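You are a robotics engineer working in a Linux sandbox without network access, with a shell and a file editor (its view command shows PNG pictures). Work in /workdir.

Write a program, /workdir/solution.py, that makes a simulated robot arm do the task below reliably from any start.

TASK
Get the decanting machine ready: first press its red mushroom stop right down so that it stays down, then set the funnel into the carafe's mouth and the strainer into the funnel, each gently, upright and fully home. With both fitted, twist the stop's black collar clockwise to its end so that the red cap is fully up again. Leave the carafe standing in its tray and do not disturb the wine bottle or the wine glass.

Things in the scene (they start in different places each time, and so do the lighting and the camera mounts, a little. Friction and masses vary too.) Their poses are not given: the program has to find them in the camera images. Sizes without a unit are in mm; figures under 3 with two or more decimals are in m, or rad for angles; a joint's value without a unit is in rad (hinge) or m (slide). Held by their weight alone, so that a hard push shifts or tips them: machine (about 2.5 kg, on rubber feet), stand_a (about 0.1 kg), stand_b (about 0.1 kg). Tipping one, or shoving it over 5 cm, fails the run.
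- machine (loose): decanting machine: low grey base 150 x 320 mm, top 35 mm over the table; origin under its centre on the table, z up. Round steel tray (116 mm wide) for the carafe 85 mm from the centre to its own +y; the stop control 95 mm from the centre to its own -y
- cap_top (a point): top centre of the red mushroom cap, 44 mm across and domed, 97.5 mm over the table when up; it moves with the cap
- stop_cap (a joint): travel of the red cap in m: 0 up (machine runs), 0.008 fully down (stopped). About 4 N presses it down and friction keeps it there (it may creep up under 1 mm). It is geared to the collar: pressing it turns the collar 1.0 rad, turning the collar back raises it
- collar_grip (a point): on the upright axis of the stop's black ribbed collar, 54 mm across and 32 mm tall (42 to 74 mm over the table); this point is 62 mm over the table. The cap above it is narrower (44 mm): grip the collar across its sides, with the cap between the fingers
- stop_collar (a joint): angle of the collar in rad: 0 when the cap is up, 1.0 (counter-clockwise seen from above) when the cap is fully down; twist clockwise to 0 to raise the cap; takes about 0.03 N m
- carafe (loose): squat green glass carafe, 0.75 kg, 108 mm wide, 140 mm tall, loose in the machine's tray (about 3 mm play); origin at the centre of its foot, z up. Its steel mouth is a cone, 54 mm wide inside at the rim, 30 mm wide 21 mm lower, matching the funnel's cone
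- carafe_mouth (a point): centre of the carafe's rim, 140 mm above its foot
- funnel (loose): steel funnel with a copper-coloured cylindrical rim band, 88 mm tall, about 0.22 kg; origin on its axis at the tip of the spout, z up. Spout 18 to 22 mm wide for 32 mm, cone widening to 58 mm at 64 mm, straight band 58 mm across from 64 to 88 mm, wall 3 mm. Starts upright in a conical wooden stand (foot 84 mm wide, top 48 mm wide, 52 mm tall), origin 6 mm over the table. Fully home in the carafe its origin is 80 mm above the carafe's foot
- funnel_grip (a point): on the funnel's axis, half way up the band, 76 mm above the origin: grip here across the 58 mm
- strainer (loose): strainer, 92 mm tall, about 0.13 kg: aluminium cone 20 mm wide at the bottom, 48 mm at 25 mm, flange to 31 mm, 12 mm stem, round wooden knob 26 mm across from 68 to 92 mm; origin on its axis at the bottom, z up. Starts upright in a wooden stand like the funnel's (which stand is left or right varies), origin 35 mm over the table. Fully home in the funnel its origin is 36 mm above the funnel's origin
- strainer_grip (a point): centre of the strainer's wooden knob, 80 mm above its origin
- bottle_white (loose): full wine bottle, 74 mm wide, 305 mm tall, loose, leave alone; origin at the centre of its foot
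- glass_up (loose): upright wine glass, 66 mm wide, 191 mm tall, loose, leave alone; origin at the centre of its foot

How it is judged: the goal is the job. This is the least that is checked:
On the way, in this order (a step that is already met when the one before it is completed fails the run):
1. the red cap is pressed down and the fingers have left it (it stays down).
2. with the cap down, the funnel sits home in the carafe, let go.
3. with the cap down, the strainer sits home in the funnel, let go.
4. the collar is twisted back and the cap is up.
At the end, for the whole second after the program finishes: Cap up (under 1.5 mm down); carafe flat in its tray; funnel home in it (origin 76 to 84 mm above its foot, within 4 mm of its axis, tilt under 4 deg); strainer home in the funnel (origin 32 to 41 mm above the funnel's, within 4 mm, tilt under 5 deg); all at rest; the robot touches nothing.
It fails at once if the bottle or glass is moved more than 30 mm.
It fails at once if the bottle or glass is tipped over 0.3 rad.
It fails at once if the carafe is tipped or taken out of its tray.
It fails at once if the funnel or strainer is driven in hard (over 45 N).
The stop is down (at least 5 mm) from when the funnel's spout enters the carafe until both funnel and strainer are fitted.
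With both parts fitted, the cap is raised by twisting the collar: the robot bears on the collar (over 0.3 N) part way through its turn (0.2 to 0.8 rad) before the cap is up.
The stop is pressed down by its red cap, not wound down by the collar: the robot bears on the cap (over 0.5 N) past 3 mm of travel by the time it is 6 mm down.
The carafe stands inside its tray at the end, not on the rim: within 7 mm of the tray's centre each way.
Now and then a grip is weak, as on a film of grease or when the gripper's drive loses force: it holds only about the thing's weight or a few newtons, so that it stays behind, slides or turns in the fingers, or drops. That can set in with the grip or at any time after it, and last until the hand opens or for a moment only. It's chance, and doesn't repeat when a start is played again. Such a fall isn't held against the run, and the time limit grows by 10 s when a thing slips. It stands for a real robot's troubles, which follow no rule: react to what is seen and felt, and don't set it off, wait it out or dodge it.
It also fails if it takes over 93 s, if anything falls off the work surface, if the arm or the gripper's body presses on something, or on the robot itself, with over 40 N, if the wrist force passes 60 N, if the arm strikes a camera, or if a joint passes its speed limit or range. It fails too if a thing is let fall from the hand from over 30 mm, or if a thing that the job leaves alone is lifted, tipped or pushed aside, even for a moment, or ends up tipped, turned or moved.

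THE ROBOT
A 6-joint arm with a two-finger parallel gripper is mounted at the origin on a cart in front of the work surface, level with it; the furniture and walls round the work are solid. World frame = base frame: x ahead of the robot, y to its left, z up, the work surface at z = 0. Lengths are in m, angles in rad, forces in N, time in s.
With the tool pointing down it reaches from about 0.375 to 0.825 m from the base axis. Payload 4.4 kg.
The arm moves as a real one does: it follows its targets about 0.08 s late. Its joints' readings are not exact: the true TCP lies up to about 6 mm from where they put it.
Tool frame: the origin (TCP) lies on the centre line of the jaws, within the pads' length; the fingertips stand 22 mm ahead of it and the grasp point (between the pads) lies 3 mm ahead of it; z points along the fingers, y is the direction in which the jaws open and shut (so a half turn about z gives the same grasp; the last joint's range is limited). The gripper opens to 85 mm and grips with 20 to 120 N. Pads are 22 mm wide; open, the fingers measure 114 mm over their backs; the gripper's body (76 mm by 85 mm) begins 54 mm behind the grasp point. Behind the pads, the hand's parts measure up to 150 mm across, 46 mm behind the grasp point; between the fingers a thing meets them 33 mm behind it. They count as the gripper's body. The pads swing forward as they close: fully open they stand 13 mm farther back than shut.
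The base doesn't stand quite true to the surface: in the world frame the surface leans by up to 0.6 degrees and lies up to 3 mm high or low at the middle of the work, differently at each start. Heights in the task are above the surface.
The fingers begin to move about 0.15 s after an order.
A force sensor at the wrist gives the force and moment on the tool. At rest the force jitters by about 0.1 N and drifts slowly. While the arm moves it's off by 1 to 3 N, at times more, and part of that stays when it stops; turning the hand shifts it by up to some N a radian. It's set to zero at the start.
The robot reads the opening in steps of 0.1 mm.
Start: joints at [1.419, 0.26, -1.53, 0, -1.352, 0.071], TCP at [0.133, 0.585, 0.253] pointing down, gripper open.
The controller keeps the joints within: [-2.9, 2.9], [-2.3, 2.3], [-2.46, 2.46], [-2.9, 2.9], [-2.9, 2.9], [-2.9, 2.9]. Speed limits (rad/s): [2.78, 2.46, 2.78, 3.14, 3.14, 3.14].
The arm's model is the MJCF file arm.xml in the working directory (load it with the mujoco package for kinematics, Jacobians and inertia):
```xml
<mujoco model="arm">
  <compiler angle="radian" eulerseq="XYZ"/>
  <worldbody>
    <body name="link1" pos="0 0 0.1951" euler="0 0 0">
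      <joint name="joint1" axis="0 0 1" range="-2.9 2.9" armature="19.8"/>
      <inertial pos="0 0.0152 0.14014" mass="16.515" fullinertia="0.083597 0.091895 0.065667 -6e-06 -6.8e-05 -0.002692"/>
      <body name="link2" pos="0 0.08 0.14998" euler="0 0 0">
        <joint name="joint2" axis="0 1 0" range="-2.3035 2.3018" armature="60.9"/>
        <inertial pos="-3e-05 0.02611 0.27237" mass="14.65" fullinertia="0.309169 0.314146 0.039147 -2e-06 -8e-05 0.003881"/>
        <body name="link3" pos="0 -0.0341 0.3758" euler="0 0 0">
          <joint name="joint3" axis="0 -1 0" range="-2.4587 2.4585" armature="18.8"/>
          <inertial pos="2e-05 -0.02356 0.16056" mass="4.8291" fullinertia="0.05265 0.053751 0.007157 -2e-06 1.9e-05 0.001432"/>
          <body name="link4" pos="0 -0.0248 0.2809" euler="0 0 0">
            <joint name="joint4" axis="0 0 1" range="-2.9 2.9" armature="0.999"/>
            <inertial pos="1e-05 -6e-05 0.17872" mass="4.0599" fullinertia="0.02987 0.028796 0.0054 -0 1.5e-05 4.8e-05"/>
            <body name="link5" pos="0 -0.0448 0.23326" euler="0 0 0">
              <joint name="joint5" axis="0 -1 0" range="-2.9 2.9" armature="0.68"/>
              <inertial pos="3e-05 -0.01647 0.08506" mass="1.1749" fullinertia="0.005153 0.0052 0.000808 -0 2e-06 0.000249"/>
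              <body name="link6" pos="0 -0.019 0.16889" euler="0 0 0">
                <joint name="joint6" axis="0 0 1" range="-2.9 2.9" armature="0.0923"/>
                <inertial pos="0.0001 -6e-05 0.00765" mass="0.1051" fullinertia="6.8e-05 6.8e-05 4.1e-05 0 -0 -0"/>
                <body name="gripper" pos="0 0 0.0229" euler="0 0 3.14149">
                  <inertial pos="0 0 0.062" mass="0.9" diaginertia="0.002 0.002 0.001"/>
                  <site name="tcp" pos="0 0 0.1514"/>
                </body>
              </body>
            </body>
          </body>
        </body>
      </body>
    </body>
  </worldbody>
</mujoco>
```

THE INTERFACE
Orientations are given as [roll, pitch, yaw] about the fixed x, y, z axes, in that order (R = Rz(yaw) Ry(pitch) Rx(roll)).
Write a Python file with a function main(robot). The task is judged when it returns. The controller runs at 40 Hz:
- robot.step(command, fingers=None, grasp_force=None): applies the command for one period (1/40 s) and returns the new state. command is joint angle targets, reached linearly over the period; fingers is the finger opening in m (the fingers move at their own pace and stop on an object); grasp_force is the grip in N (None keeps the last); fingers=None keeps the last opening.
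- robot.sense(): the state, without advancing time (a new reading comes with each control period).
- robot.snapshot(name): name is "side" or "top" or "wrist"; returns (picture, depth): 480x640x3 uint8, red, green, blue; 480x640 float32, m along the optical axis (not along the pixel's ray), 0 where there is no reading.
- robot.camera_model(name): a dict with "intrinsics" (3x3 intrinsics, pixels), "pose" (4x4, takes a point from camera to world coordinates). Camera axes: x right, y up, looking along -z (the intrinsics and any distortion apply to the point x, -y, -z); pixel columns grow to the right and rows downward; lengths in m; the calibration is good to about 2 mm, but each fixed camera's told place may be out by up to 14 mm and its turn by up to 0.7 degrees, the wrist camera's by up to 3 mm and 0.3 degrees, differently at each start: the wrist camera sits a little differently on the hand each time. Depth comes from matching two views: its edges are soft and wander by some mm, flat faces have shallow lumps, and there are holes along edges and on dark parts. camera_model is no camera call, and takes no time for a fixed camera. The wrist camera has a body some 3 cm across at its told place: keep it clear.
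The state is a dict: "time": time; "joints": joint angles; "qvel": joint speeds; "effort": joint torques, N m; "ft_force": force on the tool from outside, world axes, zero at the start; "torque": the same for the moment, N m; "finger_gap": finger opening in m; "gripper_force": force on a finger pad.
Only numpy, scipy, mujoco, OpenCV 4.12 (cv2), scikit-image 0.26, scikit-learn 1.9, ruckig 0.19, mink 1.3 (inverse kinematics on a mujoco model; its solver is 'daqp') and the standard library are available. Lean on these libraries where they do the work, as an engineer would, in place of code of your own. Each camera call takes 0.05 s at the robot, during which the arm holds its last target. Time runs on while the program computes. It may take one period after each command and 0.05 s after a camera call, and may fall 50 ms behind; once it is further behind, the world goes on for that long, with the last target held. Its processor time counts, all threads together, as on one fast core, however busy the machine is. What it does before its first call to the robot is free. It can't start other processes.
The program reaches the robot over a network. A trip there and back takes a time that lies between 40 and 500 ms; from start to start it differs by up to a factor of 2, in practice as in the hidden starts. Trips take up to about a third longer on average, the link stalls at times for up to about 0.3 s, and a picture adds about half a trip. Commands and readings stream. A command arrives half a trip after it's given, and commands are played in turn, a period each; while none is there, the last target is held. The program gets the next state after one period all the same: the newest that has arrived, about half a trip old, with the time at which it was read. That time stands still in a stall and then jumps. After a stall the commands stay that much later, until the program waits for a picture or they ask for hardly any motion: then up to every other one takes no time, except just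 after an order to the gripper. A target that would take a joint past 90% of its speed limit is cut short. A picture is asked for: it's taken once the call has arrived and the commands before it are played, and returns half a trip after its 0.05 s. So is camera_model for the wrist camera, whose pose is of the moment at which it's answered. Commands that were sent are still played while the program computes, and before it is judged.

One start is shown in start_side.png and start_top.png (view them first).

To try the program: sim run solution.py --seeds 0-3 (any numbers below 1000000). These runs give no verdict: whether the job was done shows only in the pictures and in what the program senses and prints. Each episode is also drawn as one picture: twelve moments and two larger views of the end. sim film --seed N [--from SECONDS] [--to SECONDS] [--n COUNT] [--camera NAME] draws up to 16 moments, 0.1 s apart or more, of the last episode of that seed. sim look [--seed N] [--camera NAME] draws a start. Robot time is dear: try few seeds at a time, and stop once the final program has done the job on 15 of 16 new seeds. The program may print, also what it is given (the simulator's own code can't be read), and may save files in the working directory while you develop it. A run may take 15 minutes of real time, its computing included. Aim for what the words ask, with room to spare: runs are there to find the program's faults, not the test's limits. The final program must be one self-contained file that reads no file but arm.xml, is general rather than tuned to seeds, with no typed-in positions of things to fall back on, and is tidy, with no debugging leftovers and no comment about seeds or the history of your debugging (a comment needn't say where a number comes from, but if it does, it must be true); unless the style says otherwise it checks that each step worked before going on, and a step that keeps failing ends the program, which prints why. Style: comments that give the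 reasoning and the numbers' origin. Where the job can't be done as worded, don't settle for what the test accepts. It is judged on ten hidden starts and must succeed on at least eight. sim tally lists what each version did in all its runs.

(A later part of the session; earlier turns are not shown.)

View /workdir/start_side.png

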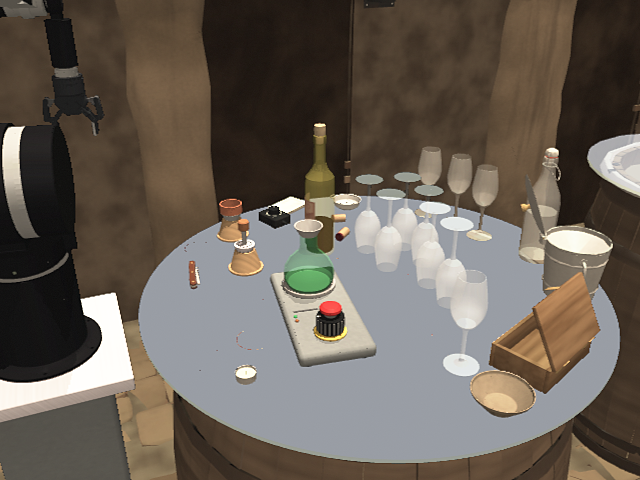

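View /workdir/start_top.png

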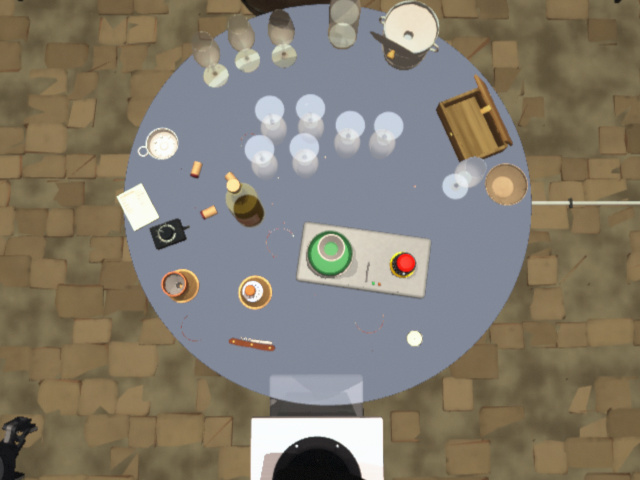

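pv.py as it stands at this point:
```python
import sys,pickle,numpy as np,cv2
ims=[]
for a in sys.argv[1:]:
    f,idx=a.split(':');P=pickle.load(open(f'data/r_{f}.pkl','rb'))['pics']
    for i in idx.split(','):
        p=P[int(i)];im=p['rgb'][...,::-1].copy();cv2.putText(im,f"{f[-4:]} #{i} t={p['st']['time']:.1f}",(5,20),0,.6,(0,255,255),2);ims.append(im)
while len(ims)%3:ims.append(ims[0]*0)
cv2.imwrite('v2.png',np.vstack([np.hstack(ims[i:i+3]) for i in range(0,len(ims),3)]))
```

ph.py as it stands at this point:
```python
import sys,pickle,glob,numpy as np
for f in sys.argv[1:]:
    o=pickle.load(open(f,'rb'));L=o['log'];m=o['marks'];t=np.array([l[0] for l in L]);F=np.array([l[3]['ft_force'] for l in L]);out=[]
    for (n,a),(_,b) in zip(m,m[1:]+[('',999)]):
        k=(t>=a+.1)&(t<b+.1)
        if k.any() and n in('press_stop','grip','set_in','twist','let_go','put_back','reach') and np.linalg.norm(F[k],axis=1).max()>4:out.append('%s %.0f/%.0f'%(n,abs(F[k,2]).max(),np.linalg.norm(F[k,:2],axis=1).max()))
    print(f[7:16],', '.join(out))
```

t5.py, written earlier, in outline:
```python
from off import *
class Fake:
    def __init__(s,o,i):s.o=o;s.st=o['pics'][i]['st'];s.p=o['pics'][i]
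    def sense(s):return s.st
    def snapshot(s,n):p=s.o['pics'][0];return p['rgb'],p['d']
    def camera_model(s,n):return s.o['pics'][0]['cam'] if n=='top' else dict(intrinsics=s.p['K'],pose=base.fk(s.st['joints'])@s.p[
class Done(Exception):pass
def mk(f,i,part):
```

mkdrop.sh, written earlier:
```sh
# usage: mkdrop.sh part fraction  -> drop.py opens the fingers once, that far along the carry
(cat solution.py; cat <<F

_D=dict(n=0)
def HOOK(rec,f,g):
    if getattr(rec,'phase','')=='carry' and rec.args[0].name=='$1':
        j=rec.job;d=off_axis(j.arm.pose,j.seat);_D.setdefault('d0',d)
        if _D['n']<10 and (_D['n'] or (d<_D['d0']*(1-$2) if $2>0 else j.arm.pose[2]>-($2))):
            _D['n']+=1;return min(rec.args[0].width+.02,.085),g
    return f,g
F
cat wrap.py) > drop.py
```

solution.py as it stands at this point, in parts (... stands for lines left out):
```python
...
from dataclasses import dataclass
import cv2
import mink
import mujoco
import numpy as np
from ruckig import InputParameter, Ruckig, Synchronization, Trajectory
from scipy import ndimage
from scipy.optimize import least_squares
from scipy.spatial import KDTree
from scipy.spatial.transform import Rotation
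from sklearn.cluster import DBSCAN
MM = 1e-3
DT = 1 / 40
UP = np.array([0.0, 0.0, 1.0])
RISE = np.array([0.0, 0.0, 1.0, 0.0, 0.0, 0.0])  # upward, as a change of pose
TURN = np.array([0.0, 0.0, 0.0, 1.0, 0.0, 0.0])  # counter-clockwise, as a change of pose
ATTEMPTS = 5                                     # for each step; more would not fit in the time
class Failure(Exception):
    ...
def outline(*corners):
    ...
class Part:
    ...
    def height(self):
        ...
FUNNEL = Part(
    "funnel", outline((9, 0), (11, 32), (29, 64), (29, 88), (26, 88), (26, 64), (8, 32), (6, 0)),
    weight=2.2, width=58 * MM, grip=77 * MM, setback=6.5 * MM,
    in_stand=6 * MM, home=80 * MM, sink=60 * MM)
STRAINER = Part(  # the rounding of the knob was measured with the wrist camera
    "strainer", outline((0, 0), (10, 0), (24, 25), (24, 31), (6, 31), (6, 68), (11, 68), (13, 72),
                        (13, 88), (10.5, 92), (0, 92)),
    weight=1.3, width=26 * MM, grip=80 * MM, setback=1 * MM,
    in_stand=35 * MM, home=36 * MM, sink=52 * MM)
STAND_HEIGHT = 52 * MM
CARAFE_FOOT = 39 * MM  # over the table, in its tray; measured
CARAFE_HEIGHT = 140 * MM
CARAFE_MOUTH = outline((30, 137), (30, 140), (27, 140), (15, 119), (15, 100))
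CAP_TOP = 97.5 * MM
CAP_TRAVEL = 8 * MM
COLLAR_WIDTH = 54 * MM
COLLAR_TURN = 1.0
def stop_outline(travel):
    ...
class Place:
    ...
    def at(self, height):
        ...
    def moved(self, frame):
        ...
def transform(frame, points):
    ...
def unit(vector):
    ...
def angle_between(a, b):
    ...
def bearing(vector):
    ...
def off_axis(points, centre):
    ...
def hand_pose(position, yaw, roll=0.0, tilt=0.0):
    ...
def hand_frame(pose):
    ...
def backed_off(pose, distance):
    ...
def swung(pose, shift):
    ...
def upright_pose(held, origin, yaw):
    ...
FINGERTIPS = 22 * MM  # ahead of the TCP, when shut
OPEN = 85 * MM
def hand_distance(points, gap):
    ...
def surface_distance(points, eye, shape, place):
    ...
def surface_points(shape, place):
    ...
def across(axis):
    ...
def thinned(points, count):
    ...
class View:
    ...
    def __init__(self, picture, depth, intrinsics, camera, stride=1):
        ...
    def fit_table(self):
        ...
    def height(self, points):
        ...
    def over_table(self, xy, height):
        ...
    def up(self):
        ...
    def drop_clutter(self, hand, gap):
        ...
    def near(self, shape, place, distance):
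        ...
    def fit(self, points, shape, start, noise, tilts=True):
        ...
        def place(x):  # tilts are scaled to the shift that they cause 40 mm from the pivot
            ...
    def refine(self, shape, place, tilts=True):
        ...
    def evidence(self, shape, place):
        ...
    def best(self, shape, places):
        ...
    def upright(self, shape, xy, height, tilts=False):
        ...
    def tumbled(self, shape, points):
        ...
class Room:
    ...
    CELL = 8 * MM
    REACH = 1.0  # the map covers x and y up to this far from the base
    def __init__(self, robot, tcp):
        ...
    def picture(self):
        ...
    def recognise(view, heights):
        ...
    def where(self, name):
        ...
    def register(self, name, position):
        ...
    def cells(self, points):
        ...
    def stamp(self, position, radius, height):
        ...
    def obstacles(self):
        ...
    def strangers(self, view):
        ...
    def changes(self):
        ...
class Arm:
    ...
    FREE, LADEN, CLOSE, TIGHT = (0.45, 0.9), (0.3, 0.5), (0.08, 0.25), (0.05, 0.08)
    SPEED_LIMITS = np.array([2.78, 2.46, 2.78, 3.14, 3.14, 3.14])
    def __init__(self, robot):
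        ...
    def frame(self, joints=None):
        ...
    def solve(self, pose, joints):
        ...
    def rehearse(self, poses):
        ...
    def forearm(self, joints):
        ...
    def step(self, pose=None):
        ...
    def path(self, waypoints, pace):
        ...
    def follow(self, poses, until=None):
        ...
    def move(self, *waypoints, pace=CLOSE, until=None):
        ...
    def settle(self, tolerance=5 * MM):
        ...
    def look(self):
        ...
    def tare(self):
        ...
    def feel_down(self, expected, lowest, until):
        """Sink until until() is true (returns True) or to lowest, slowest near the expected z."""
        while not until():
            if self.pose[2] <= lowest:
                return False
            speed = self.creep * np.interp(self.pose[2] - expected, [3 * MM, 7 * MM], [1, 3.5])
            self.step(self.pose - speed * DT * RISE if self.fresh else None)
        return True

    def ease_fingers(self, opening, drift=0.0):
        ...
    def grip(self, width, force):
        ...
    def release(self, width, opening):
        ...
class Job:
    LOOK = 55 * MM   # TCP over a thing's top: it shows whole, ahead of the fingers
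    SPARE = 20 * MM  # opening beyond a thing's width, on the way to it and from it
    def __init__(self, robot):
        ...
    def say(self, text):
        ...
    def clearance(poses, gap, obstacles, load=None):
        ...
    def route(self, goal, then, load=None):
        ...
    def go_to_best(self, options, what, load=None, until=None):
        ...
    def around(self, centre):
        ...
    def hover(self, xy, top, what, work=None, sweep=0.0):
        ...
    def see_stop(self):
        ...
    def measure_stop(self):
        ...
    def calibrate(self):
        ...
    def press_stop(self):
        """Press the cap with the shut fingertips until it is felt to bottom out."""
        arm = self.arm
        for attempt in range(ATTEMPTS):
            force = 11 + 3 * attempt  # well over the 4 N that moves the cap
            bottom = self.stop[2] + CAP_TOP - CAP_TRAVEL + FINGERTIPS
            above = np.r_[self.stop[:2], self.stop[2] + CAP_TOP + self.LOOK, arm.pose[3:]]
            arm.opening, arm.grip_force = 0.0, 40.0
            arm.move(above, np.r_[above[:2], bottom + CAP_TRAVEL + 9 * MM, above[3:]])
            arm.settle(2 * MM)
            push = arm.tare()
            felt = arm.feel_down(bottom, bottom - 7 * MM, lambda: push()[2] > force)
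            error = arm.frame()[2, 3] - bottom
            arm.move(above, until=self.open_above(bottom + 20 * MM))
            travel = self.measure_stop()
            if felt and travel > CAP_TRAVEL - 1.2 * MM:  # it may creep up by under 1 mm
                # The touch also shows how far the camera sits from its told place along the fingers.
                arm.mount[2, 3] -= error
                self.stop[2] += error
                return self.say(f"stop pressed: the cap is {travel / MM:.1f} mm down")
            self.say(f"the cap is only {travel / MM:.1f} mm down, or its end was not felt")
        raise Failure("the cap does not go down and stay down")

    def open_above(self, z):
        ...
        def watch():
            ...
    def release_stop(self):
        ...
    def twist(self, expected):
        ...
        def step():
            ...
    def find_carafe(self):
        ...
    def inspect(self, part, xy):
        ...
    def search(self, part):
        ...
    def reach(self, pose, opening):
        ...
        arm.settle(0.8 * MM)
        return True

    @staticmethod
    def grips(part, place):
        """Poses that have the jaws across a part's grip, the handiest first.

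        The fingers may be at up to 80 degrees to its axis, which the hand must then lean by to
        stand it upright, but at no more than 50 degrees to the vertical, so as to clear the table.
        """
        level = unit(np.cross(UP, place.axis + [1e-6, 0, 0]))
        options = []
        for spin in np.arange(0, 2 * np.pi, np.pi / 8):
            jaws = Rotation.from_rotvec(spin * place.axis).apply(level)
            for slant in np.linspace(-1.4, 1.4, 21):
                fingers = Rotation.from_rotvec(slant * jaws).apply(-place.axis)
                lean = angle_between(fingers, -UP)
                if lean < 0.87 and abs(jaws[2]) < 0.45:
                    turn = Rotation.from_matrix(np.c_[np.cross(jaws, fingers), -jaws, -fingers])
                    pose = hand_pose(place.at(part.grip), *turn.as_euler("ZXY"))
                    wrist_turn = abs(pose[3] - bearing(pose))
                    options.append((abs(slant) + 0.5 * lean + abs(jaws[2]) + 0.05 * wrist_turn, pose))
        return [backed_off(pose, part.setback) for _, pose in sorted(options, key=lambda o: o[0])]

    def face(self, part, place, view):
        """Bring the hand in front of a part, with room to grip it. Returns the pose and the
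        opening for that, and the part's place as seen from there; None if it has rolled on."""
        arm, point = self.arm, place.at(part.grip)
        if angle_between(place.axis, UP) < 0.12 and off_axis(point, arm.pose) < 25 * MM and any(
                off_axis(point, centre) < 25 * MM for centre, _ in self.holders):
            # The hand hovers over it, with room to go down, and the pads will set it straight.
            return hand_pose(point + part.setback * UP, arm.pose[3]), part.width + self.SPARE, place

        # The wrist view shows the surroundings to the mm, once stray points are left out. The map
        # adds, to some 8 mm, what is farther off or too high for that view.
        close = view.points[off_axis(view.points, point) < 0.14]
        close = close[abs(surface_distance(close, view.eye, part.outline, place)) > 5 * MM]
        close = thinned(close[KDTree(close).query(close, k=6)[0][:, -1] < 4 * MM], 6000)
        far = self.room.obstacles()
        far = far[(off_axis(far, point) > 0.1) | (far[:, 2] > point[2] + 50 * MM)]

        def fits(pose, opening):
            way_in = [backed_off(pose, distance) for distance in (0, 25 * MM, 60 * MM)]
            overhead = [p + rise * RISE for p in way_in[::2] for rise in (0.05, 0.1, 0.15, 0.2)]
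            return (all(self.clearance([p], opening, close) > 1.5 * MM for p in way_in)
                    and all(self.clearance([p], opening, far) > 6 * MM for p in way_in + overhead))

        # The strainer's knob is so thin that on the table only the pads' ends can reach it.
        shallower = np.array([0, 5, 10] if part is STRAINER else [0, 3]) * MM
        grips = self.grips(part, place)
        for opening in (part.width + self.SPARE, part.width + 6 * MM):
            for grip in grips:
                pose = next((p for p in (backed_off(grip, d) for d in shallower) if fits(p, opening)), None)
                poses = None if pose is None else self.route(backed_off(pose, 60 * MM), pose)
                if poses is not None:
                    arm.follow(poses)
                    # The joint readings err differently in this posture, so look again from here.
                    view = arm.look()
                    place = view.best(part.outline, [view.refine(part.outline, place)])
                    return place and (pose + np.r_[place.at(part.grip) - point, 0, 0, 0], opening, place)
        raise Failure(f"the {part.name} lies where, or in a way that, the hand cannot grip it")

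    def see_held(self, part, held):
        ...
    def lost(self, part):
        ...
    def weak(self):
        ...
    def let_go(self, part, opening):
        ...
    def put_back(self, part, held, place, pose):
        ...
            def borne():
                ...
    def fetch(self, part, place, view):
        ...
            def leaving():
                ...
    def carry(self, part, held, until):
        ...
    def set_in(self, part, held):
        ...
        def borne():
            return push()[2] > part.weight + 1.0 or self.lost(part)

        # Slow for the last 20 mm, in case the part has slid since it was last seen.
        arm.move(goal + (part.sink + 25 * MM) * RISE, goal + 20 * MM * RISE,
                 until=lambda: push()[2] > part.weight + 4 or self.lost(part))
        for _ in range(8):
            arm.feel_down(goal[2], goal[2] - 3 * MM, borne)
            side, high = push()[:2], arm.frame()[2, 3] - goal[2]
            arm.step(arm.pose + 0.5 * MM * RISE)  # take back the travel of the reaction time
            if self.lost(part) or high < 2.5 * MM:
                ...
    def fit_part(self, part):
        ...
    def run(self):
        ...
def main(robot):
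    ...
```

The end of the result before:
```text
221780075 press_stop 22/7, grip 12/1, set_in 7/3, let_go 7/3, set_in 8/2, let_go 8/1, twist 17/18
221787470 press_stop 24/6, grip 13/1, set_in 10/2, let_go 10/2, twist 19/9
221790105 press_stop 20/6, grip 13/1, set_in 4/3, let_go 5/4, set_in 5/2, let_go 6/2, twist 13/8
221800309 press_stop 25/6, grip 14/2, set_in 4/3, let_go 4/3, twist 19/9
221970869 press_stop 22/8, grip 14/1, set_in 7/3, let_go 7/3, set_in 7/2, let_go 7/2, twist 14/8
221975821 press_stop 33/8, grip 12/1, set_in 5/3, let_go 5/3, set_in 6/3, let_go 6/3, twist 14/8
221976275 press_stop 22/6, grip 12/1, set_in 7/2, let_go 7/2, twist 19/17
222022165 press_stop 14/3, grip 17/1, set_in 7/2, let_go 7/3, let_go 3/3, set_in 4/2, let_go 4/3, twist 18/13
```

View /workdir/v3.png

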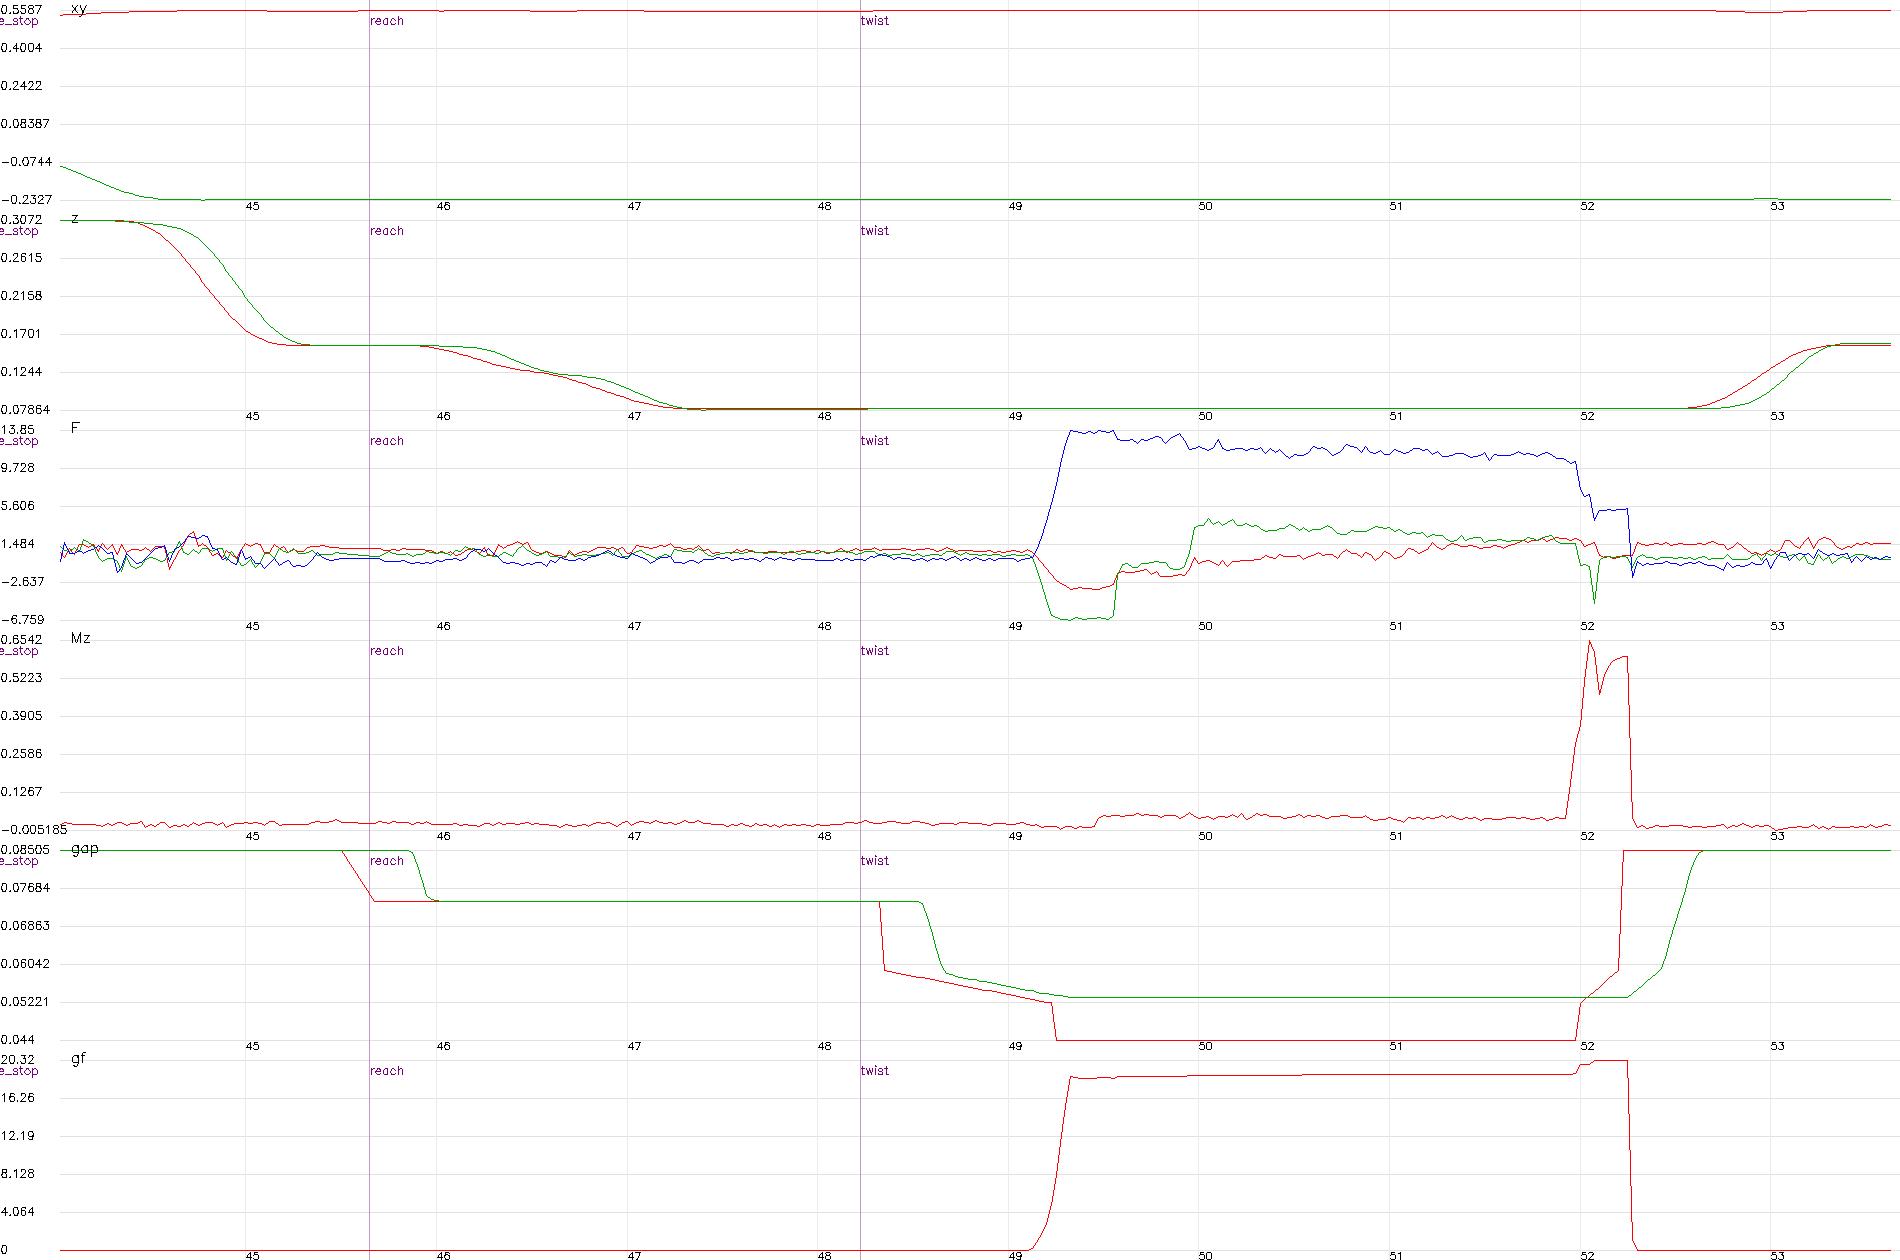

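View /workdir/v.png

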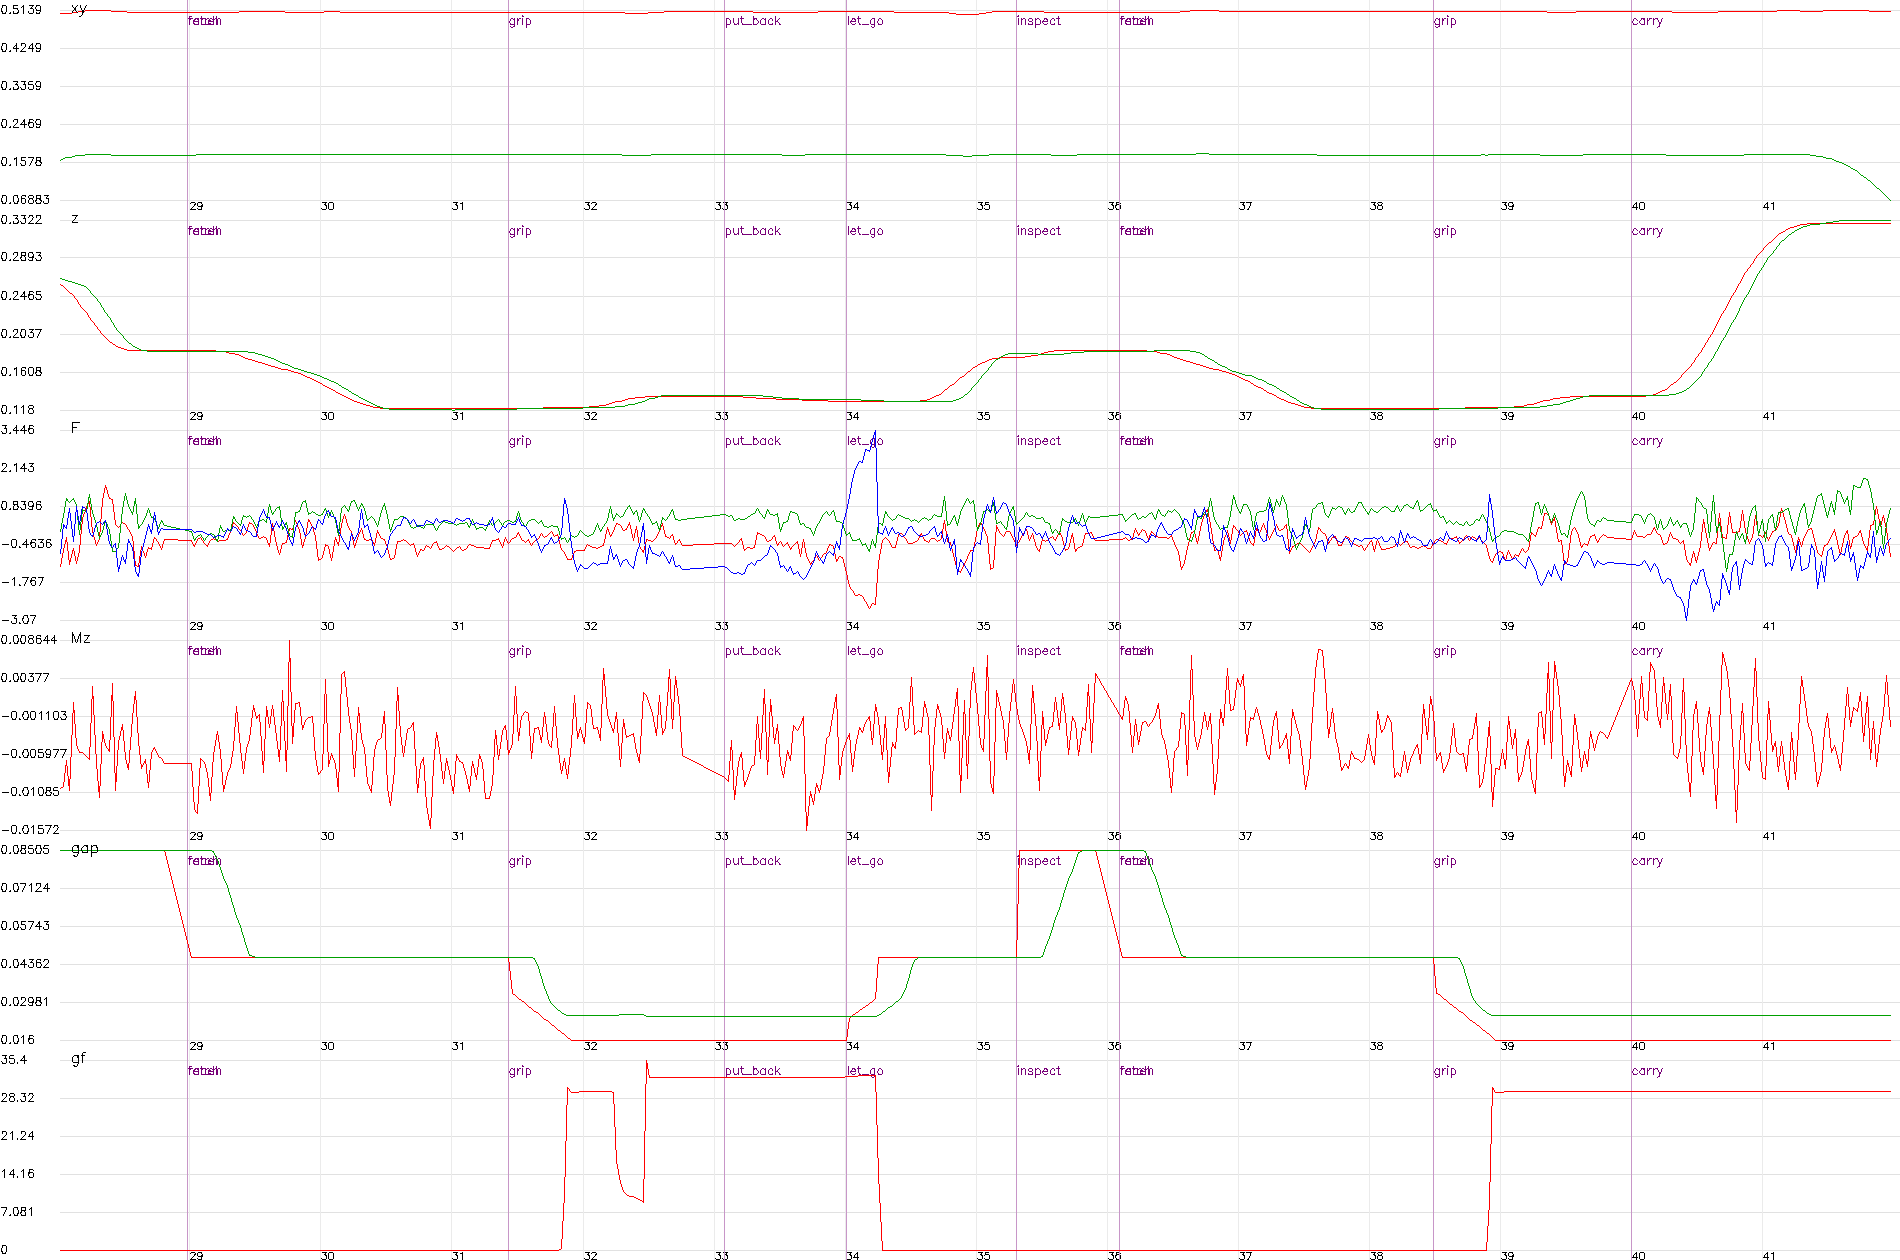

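```bash
cd /workdir; python - <<'E'
s=open('solution.py').read()
def rep(a,b):
    global s
    assert s.count(a)==1,(s.count(a),a)
    s=s.replace(a,b)
rep('''            self.step(self.pose - speed * DT * RISE if self.fresh else None)
        return True
''','''            self.step(self.pose - speed * DT * RISE if self.fresh else None)
        self.step(self.pose + self.creep * self.delay * RISE)  # take back what was sent meanwhile
        return True
''')
rep("            arm.step(arm.pose + 0.5 * MM * RISE)  # take back the travel of the reaction time\n","")
rep('''            felt = arm.feel_down(bottom, bottom''','''            # The camera's height on the hand is not yet known to better than 3 mm: slow down early.
            felt = arm.feel_down(bottom + 4 * MM, bottom''')
open('solution.py','w').write(s)
E
sh mkdrop.sh funnel 0.4; sim run drop.py --seeds 40,41,42 | grep -v drawn;  sh mkdrop.sh strainer 0.3; sim run drop.py --seeds 43,44,45 | grep -v drawn
```

```text
seed 40: ran (24.6 s, 1.07 s of it while the program computed)
  peaks (forces smoothed over 0.04 s; joint_speed as a share of its limit): {'wrist_N': 16.69, 'joint_speed': 0.5}
  printed:
     10.5 s  stop pressed: the cap is 8.1 mm down
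     21.8 s  the funnel fell from the fingers
     22.7 s  the funnel is at [0.528 0.054 0.013], leaning 73 deg
    Stopped: the funnel lies where, or in a way that, the hand cannot grip it.
    data/r_222144627.pkl
seed 41: ran (71.08 s, 1.57 s of it while the program computed)
  peaks (forces smoothed over 0.04 s; joint_speed as a share of its limit): {'wrist_N': 17.31, 'joint_speed': 0.63}
  printed:
     11.3 s  stop pressed: the cap is 8.0 mm down
     22.1 s  the funnel fell from the fingers
     23.1 s  the funnel is at [0.524 0.032 0.013], leaning 74 deg
     43.7 s  funnel home: +0.0 mm, leaning 1.3 deg
     59.2 s  strainer home: +0.8 mm, leaning 1.1 deg
     69.7 s  stop released: the cap is 0.1 mm down
    The decanting machine is ready.
    data/r_222298033.pkl
seed 42: ran (69.13 s, 1.18 s of it while the program computed)
  peaks (forces smoothed over 0.04 s; joint_speed as a share of its limit): {'wrist_N': 21.71, 'joint_speed': 0.56}
  printed:
     10.9 s  stop pressed: the cap is 8.1 mm down
     22.5 s  the funnel fell from the fingers
     23.6 s  the funnel is at [0.511 0.102 0.015], leaning 73 deg
     43.3 s  funnel home: +0.5 mm, leaning 1.8 deg
     57.5 s  strainer home: +0.3 mm, leaning 1.4 deg
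     67.7 s  stop released: the cap is 0.3 mm down
    The decanting machine is ready.
    data/r_222294041.pkl
3 run
seed 43: ran (40.32 s, 1.86 s of it while the program computed)
  peaks (forces smoothed over 0.04 s; joint_speed as a share of its limit): {'wrist_N': 17.34, 'joint_speed': 0.48}
  printed:
     10.7 s  stop pressed: the cap is 8.0 mm down
     28.2 s  funnel home: +0.5 mm, leaning 0.9 deg
     36.9 s  the strainer fell from the fingers
     38.0 s  the strainer is at [0.498 0.061 0.032], leaning 101 deg
    Stopped: the strainer lies where, or in a way that, the hand cannot grip it.
    data/r_222472904.pkl
seed 44: ran (40.88 s, 1.29 s of it while the program computed)
  peaks (forces smoothed over 0.04 s; joint_speed as a share of its limit): {'wrist_N': 17.88, 'joint_speed': 0.51}
  printed:
     11.4 s  stop pressed: the cap is 8.0 mm down
     29.4 s  funnel home: -0.0 mm, leaning 1.1 deg
     38.1 s  the strainer fell from the fingers
     39.2 s  the strainer is at [0.463 0.037 0.029], leaning 101 deg
    Stopped: the strainer lies where, or in a way that, the hand cannot grip it.
    data/r_222488377.pkl
seed 45: ran (39.58 s, 1.5 s of it while the program computed)
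  peaks (forces smoothed over 0.04 s; joint_speed as a share of its limit): {'wrist_N': 19.25, 'joint_speed': 0.48}
  printed:
     11.0 s  stop pressed: the cap is 7.9 mm down
     27.6 s  funnel home: +0.5 mm, leaning 0.7 deg
     36.8 s  the strainer fell from the fingers
     37.7 s  the strainer is at [0.545 0.09  0.014], leaning 60 deg
    Stopped: the strainer lies where, or in a way that, the hand cannot grip it.
    data/r_222489083.pkl
3 run
```

```bash
cd /workdir; python pv.py 222144627:-1 222472904:-1 222488377:-1 222489083:-1 222298033:11 222294041:11; python ph.py data/r_222298033.pkl data/r_222294041.pkl; python t5.py 222144627:-1:f 222472904:-1:s 222488377:-1:s 222489083:-1:s | cut -c1-140 | head -60
```

View /workdir/v2.png

```text
222298033 press_stop 17/6, grip 14/1, grip 10/5, set_in 3/4, let_go 3/4, set_in 4/1, let_go 4/2, twist 16/9
222294041 press_stop 22/6, grip 12/1, set_in 6/4, let_go 7/4, twist 15/8
222144627:-1:f Place(origin=array([0.528 , 0.0541, 0.0128]), axis=array([0.1836, 0.9432, 0.277 ])) 0.4183073043823242
   area 27.8 ghost 0.000 ev 27.8
the funnel lies where, or in a way that, the hand cannot grip it 0.4295313358306885
222472904:-1:s Place(origin=array([0.4984, 0.0612, 0.0324]), axis=array([ 0.3825,  0.9032, -0.1948])) 0.42278409004211426
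   area 19.9 ghost 0.000 ev 19.9
the strainer lies where, or in a way that, the hand cannot grip it 0.31612682342529297
222488377:-1:s Place(origin=array([0.4633, 0.0374, 0.0288]), axis=array([-0.946 ,  0.2584, -0.1957])) 0.3665964603424072
   area 16.3 ghost 0.000 ev 16.3
the strainer lies where, or in a way that, the hand cannot grip it 0.2974123954772949
222489083:-1:s Place(origin=array([0.5449, 0.0895, 0.0138]), axis=array([0.8679, 0.0282, 0.4959])) 0.3520364761352539
   area 19.0 ghost 0.000 ev 19.0
the strainer lies where, or in a way that, the hand cannot grip it 1.1048600673675537
```

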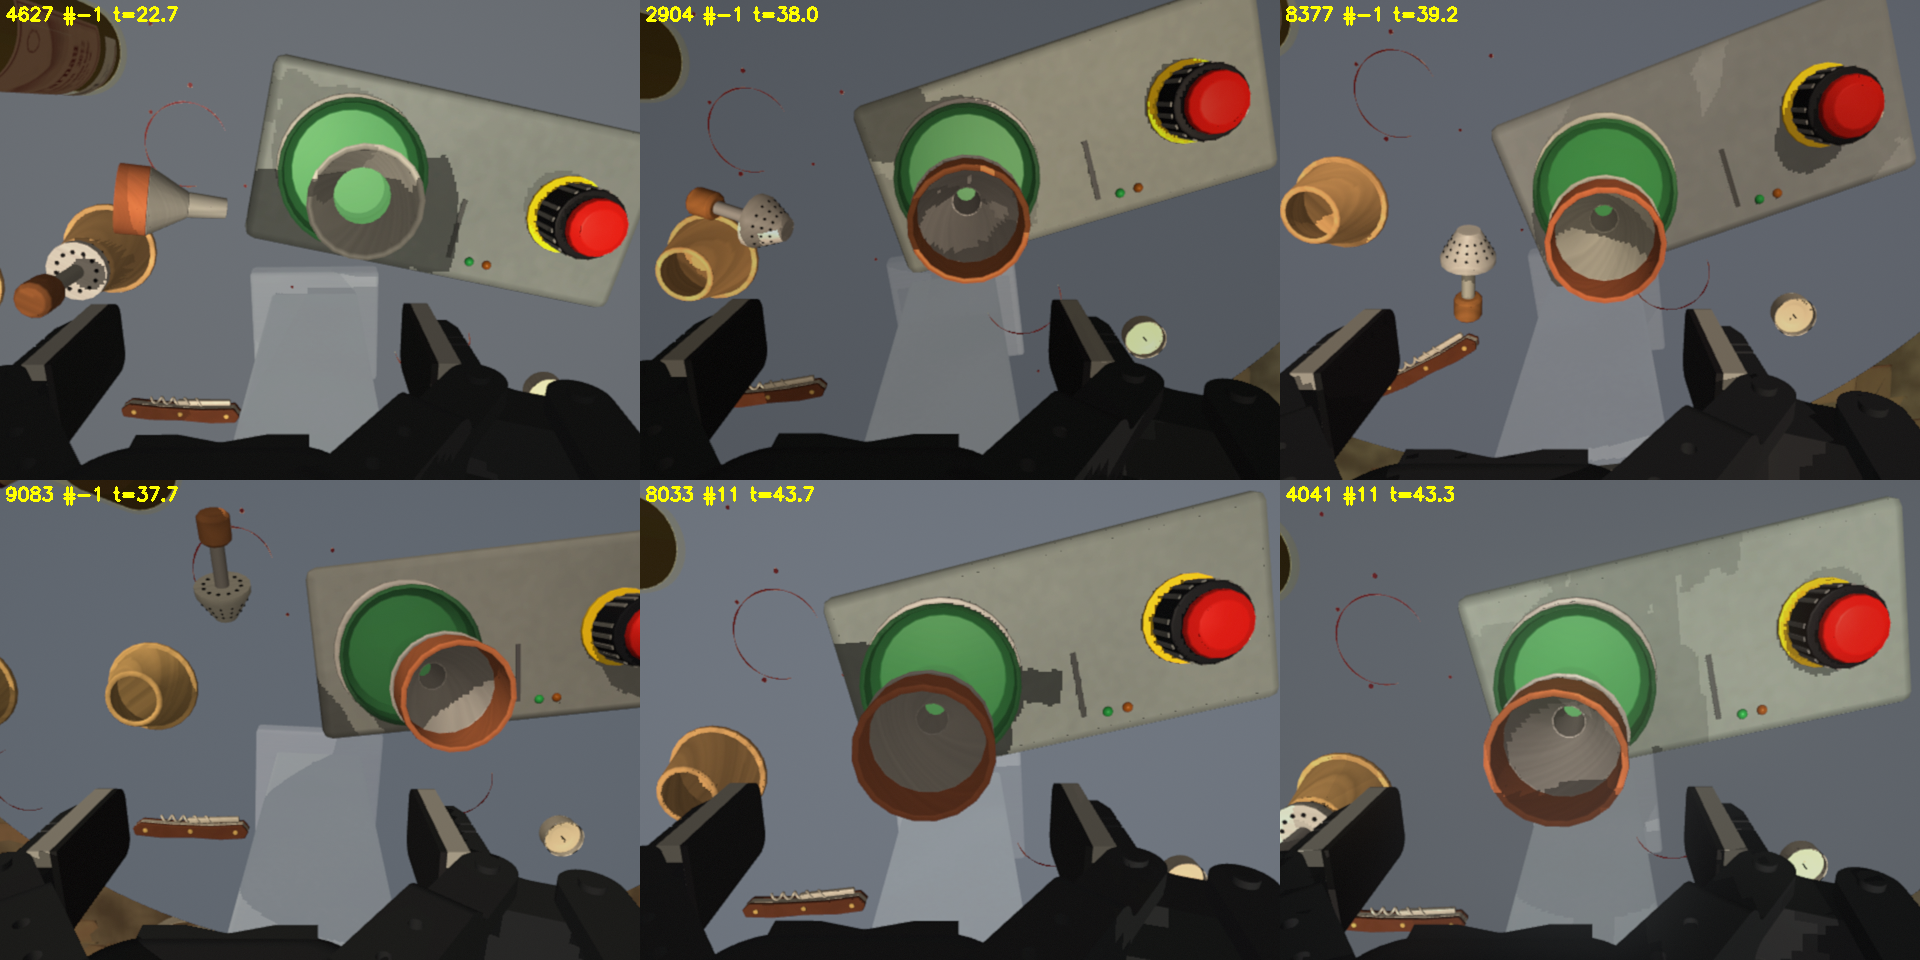

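```bash
cd /workdir; python - <<'E'
s=open('solution.py').read()
def rep(a,b):
    global s
    assert s.count(a)==1,(s.count(a),a)
    s=s.replace(a,b)
rep("if lean < 0.87 and abs(jaws[2]) < 0.45:","if lean < 0.87:")
rep("np.arange(0, 2 * np.pi, np.pi / 8)","np.arange(0, 2 * np.pi, np.pi / 12)")
rep("[0, 5, 10] if part is STRAINER","[0, 8, 14] if part is STRAINER")
open('solution.py','w').write(s)
E
python t5.py 222144627:-1:f 222472904:-1:s 222488377:-1:s 222489083:-1:s 221037829:-1:f 221333782:-1:s | cut -c1-140 | head -60
```

```text
222144627:-1:f Place(origin=array([0.528 , 0.0541, 0.0128]), axis=array([0.1836, 0.9432, 0.277 ])) 0.4146130084991455
   area 27.8 ghost 0.000 ev 27.8
the funnel lies where, or in a way that, the hand cannot grip it 0.8727684020996094
222472904:-1:s Place(origin=array([0.4984, 0.0612, 0.0324]), axis=array([ 0.3825,  0.9032, -0.1948])) 0.4398229122161865
   area 19.9 ghost 0.000 ev 19.9
the strainer lies where, or in a way that, the hand cannot grip it 0.5948865413665771
222488377:-1:s Place(origin=array([0.4633, 0.0374, 0.0288]), axis=array([-0.946 ,  0.2584, -0.1957])) 0.3632693290710449
   area 16.3 ghost 0.000 ev 16.3
   route [ 0.344   0.07    0.0729 -0.2666  0.     -0.6478] False
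   route [ 0.3525  0.0677  0.0786 -0.2666  0.     -0.5078] False
   route [0.344  0.07   0.0729 2.875  0.     0.6478] False
   route [ 0.3616  0.0652  0.0831 -0.2666  0.     -0.3678] False
   route [0.3525 0.0677 0.0786 2.875  0.     0.5078] False
   route [0.3616 0.0652 0.0831 2.875  0.     0.3678] False
   route [ 0.3616  0.0652  0.0831 -0.2666  0.     -0.3678] False
   route [0.3616 0.0652 0.0831 2.875  0.     0.3678] False
the strainer lies where, or in a way that, the hand cannot grip it 1.032017707824707
222489083:-1:s Place(origin=array([0.5449, 0.0895, 0.0138]), axis=array([0.8679, 0.0282, 0.4959])) 0.360471248626709
   area 19.0 ghost 0.000 ev 19.0
   route [ 0.6149  0.058   0.1205  0.3113  0.4491 -0.1322] True
  path s 1.7750000000000001
   [ 0.6145  0.085   0.0669  0.3113  0.4491 -0.1322] 0.046 slant 64.16880195323007 0.9997529983520508
221037829:-1:f Place(origin=array([0.5969, 0.1298, 0.0107]), axis=array([-0.9278, -0.2323,  0.2918])) 0.46862339973449707
   area 28.1 ghost 0.000 ev 28.1
   route [ 0.4998  0.0917  0.0945  0.1673  0.2502 -0.4249] True
  path s 1.8
   [ 0.522   0.1092  0.0415  0.1673  0.2502 -0.4249] 0.064 slant 48.12899661632515 0.5695362091064453
221333782:-1:s Place(origin=array([0.592 , 0.1675, 0.0334]), axis=array([ 0.5609,  0.8041, -0.1972])) 0.46038103103637695
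   area 23.7 ghost 0.000 ev 23.7
the strainer lies where, or in a way that, the hand cannot grip it 0.8561713695526123
```

```bash
cd /workdir; sed -i 's/np.linspace(-1.4, 1.4, 21)/np.radians(np.arange(-90, 91, 7.5))/; s/may be at up to 80 degrees to its axis/may be at up to 90 degrees to its axis/' solution.py; python t5.py 222488377:-1:s | tail -3; sh mkdrop.sh strainer 0.3; sim run drop.py --seeds 44,45,46 | grep -v drawn
```

```text
   route [0.3644 0.0645 0.0841 2.875  0.     0.3279] False
   route [0.3735 0.062  0.0866 2.875  0.     0.197 ] False
the strainer lies where, or in a way that, the hand cannot grip it 1.4540085792541504
seed 44: ran (42.23 s, 1.81 s of it while the program computed)
  peaks (forces smoothed over 0.04 s; joint_speed as a share of its limit): {'wrist_N': 18.09, 'joint_speed': 0.51}
  printed:
     11.4 s  stop pressed: the cap is 8.0 mm down
     29.2 s  funnel home: -0.2 mm, leaning 1.3 deg
     37.8 s  the strainer fell from the fingers
     39.8 s  the strainer is at [0.462 0.053 0.028], leaning 101 deg
    Stopped: the strainer lies where, or in a way that, the hand cannot grip it.
    data/r_222699609.pkl
seed 45: ran (73.13 s, 2.35 s of it while the program computed)
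  peaks (forces smoothed over 0.04 s; joint_speed as a share of its limit): {'wrist_N': 24.04, 'joint_speed': 0.69}
  printed:
     11.0 s  stop pressed: the cap is 8.0 mm down
     27.4 s  funnel home: +0.4 mm, leaning 0.7 deg
     36.5 s  the strainer fell from the fingers
     37.4 s  the strainer is at [0.531 0.071 0.014], leaning 59 deg
     61.4 s  strainer home: +0.0 mm, leaning 0.9 deg
     71.5 s  stop released: the cap is 0.0 mm down
    The decanting machine is ready.
    data/r_222822253.pkl
seed 46: ran (41.93 s, 1.8 s of it while the program computed)
  peaks (forces smoothed over 0.04 s; joint_speed as a share of its limit): {'wrist_N': 17.84, 'joint_speed': 0.48}
  printed:
     11.5 s  stop pressed: the cap is 8.0 mm down
     29.9 s  funnel home: +0.4 mm, leaning 1.0 deg
     38.6 s  the strainer fell from the fingers
     39.8 s  the strainer is at [0.526 0.074 0.03 ], leaning 101 deg
    Stopped: the strainer lies where, or in a way that, the hand cannot grip it.
    data/r_222690874.pkl
3 run
```

```bash
cd /workdir; python pv.py 222699609:-1 222690874:-1 222822253:-5; python ph.py data/r_222822253.pkl; python t5.py 222690874:-1:s | cut -c1-140 | head -30; cat > t9.py <<'E'
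from t5 import *
j,v,H=mk('222699609',-1,STRAINER);a=j.arm
for r in (.36,.375,.39,.41,.43):
  for z in (.03,.085):
    a.limits=[];q=a.joints
    for p in np.linspace(a.pose,np.r_[r,.06,z,0,0,0],20):q=a.solve(p,q)
    print(r,z,q)
E
python t9.py
```

View /workdir/v2.png

```text
222822253 press_stop 21/7, grip 14/1, set_in 5/2, let_go 5/3, set_in 7/3, let_go 7/2, twist 19/21
222690874:-1:s Place(origin=array([0.5256, 0.0738, 0.0296]), axis=array([ 0.1354,  0.9717, -0.1937])) 0.4514739513397217
   area 19.9 ghost 0.000 ev 19.9
the strainer lies where, or in a way that, the hand cannot grip it 0.8086121082305908
0.36 0.03 [ 0.2824 -0.0443 -2.3568  0.     -0.8291  0.2825]
0.36 0.085 [ 0.2824 -0.1712 -2.3346  0.     -0.9781  0.2825]
0.375 0.03 [ 0.2713 -0.0038 -2.3172  0.     -0.8282  0.2714]
0.375 0.085 [ 0.2713 -0.1265 -2.2958  0.     -0.9723  0.2714]
0.39 0.03 [ 0.2611  0.0353 -2.2775  0.     -0.8288  0.2612]
0.39 0.085 [ 0.2611 -0.0835 -2.2568  0.     -0.9683  0.2612]
0.41 0.03 [ 0.2485  0.0856 -2.2242  0.     -0.8318  0.2486]
0.41 0.085 [ 0.2485 -0.0284 -2.2044  0.     -0.9655  0.2486]
0.43 0.03 [ 0.2371  0.134  -2.1705  0.     -0.837   0.2373]
0.43 0.085 [ 0.2371  0.0246 -2.1515  0.     -0.9655  0.2373]
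```

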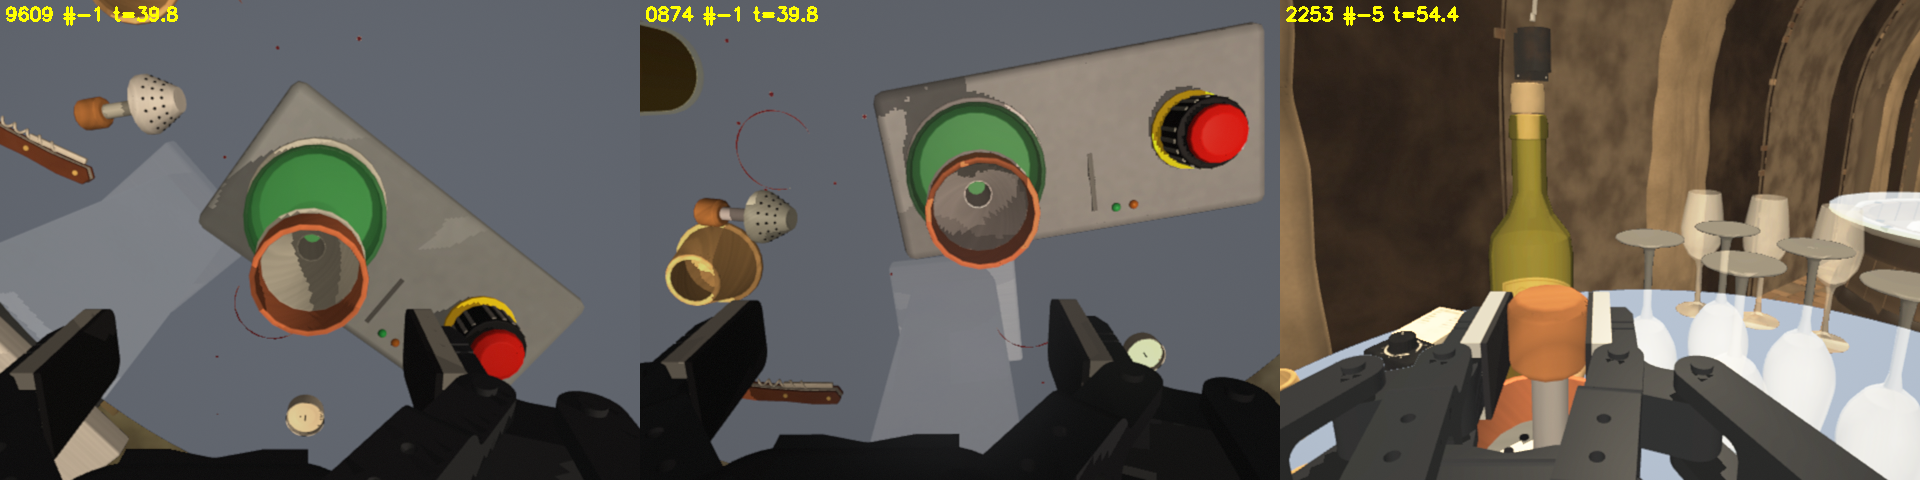

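```bash
cd /workdir; cat > mkslip.sh <<'E'
# usage: mkslip.sh out phase delay_periods open_periods : loosens the fingers once per part
(cat solution.py; cat <<F

_D={}
def HOOK(rec,f,g):
    if getattr(rec,'phase','')=='$2':
        n=rec.args[0].name;_D[n]=_D.get(n,0)+1
        if $3<_D[n]<=$3+$4:return rec.args[0].width+.002,g
    return f,g
F
cat wrap.py) > $1
E
sh mkslip.sh a.py carry 55 2; sh mkslip.sh b.py set_in 2 12; sh mkslip.sh c.py set_in 25 2
sim run a.py --seeds 50 | grep -v drawn; sim run b.py --seeds 51 | grep -v drawn; sim run c.py --seeds 52 | grep -v drawn; python ph.py $(ls data/r_* | tail -3)
```

```text
seed 50: ran (55.91 s, 1.45 s of it while the program computed)
  peaks (forces smoothed over 0.04 s; joint_speed as a share of its limit): {'wrist_N': 17.93, 'joint_speed': 0.47}
  printed:
     11.2 s  stop pressed: the cap is 7.9 mm down
     28.4 s  funnel home: +0.4 mm, leaning 0.4 deg
     44.0 s  strainer home: +0.2 mm, leaning 0.2 deg
     54.3 s  stop released: the cap is 0.0 mm down
    The decanting machine is ready.
    data/r_223079095.pkl
1 run
seed 51: ran (50.28 s, 0.94 s of it while the program computed)
  peaks (forces smoothed over 0.04 s; joint_speed as a share of its limit): {'wrist_N': 20.29, 'joint_speed': 0.48}
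  printed:
     10.3 s  stop pressed: the cap is 7.9 mm down
     25.1 s  funnel home: +0.4 mm, leaning 0.7 deg
     38.5 s  strainer home: +0.4 mm, leaning 2.0 deg
     48.8 s  stop released: the cap is 0.0 mm down
    The decanting machine is ready.
    data/r_223255065.pkl
1 run
seed 52: ran (52.1 s, 2.01 s of it while the program computed)
  peaks (forces smoothed over 0.04 s; joint_speed as a share of its limit): {'wrist_N': 48.83, 'joint_speed': 0.58}
  printed:
     11.1 s  stop pressed: the cap is 8.0 mm down
     26.3 s  funnel home: +0.6 mm, leaning 1.5 deg
     40.0 s  strainer home: -0.1 mm, leaning 0.7 deg
     50.4 s  stop released: the cap is 0.0 mm down
    The decanting machine is ready.
    data/r_223457086.pkl
1 run
223079095 press_stop 18/6, grip 16/1, set_in 17/3, let_go 17/3, twist 13/7
223255065 press_stop 14/8, grip 13/1, twist 16/13
223457086 press_stop 17/4, grip 15/2, set_in 10/1, set_in 53/3, let_go 49/3, twist 20/20
```

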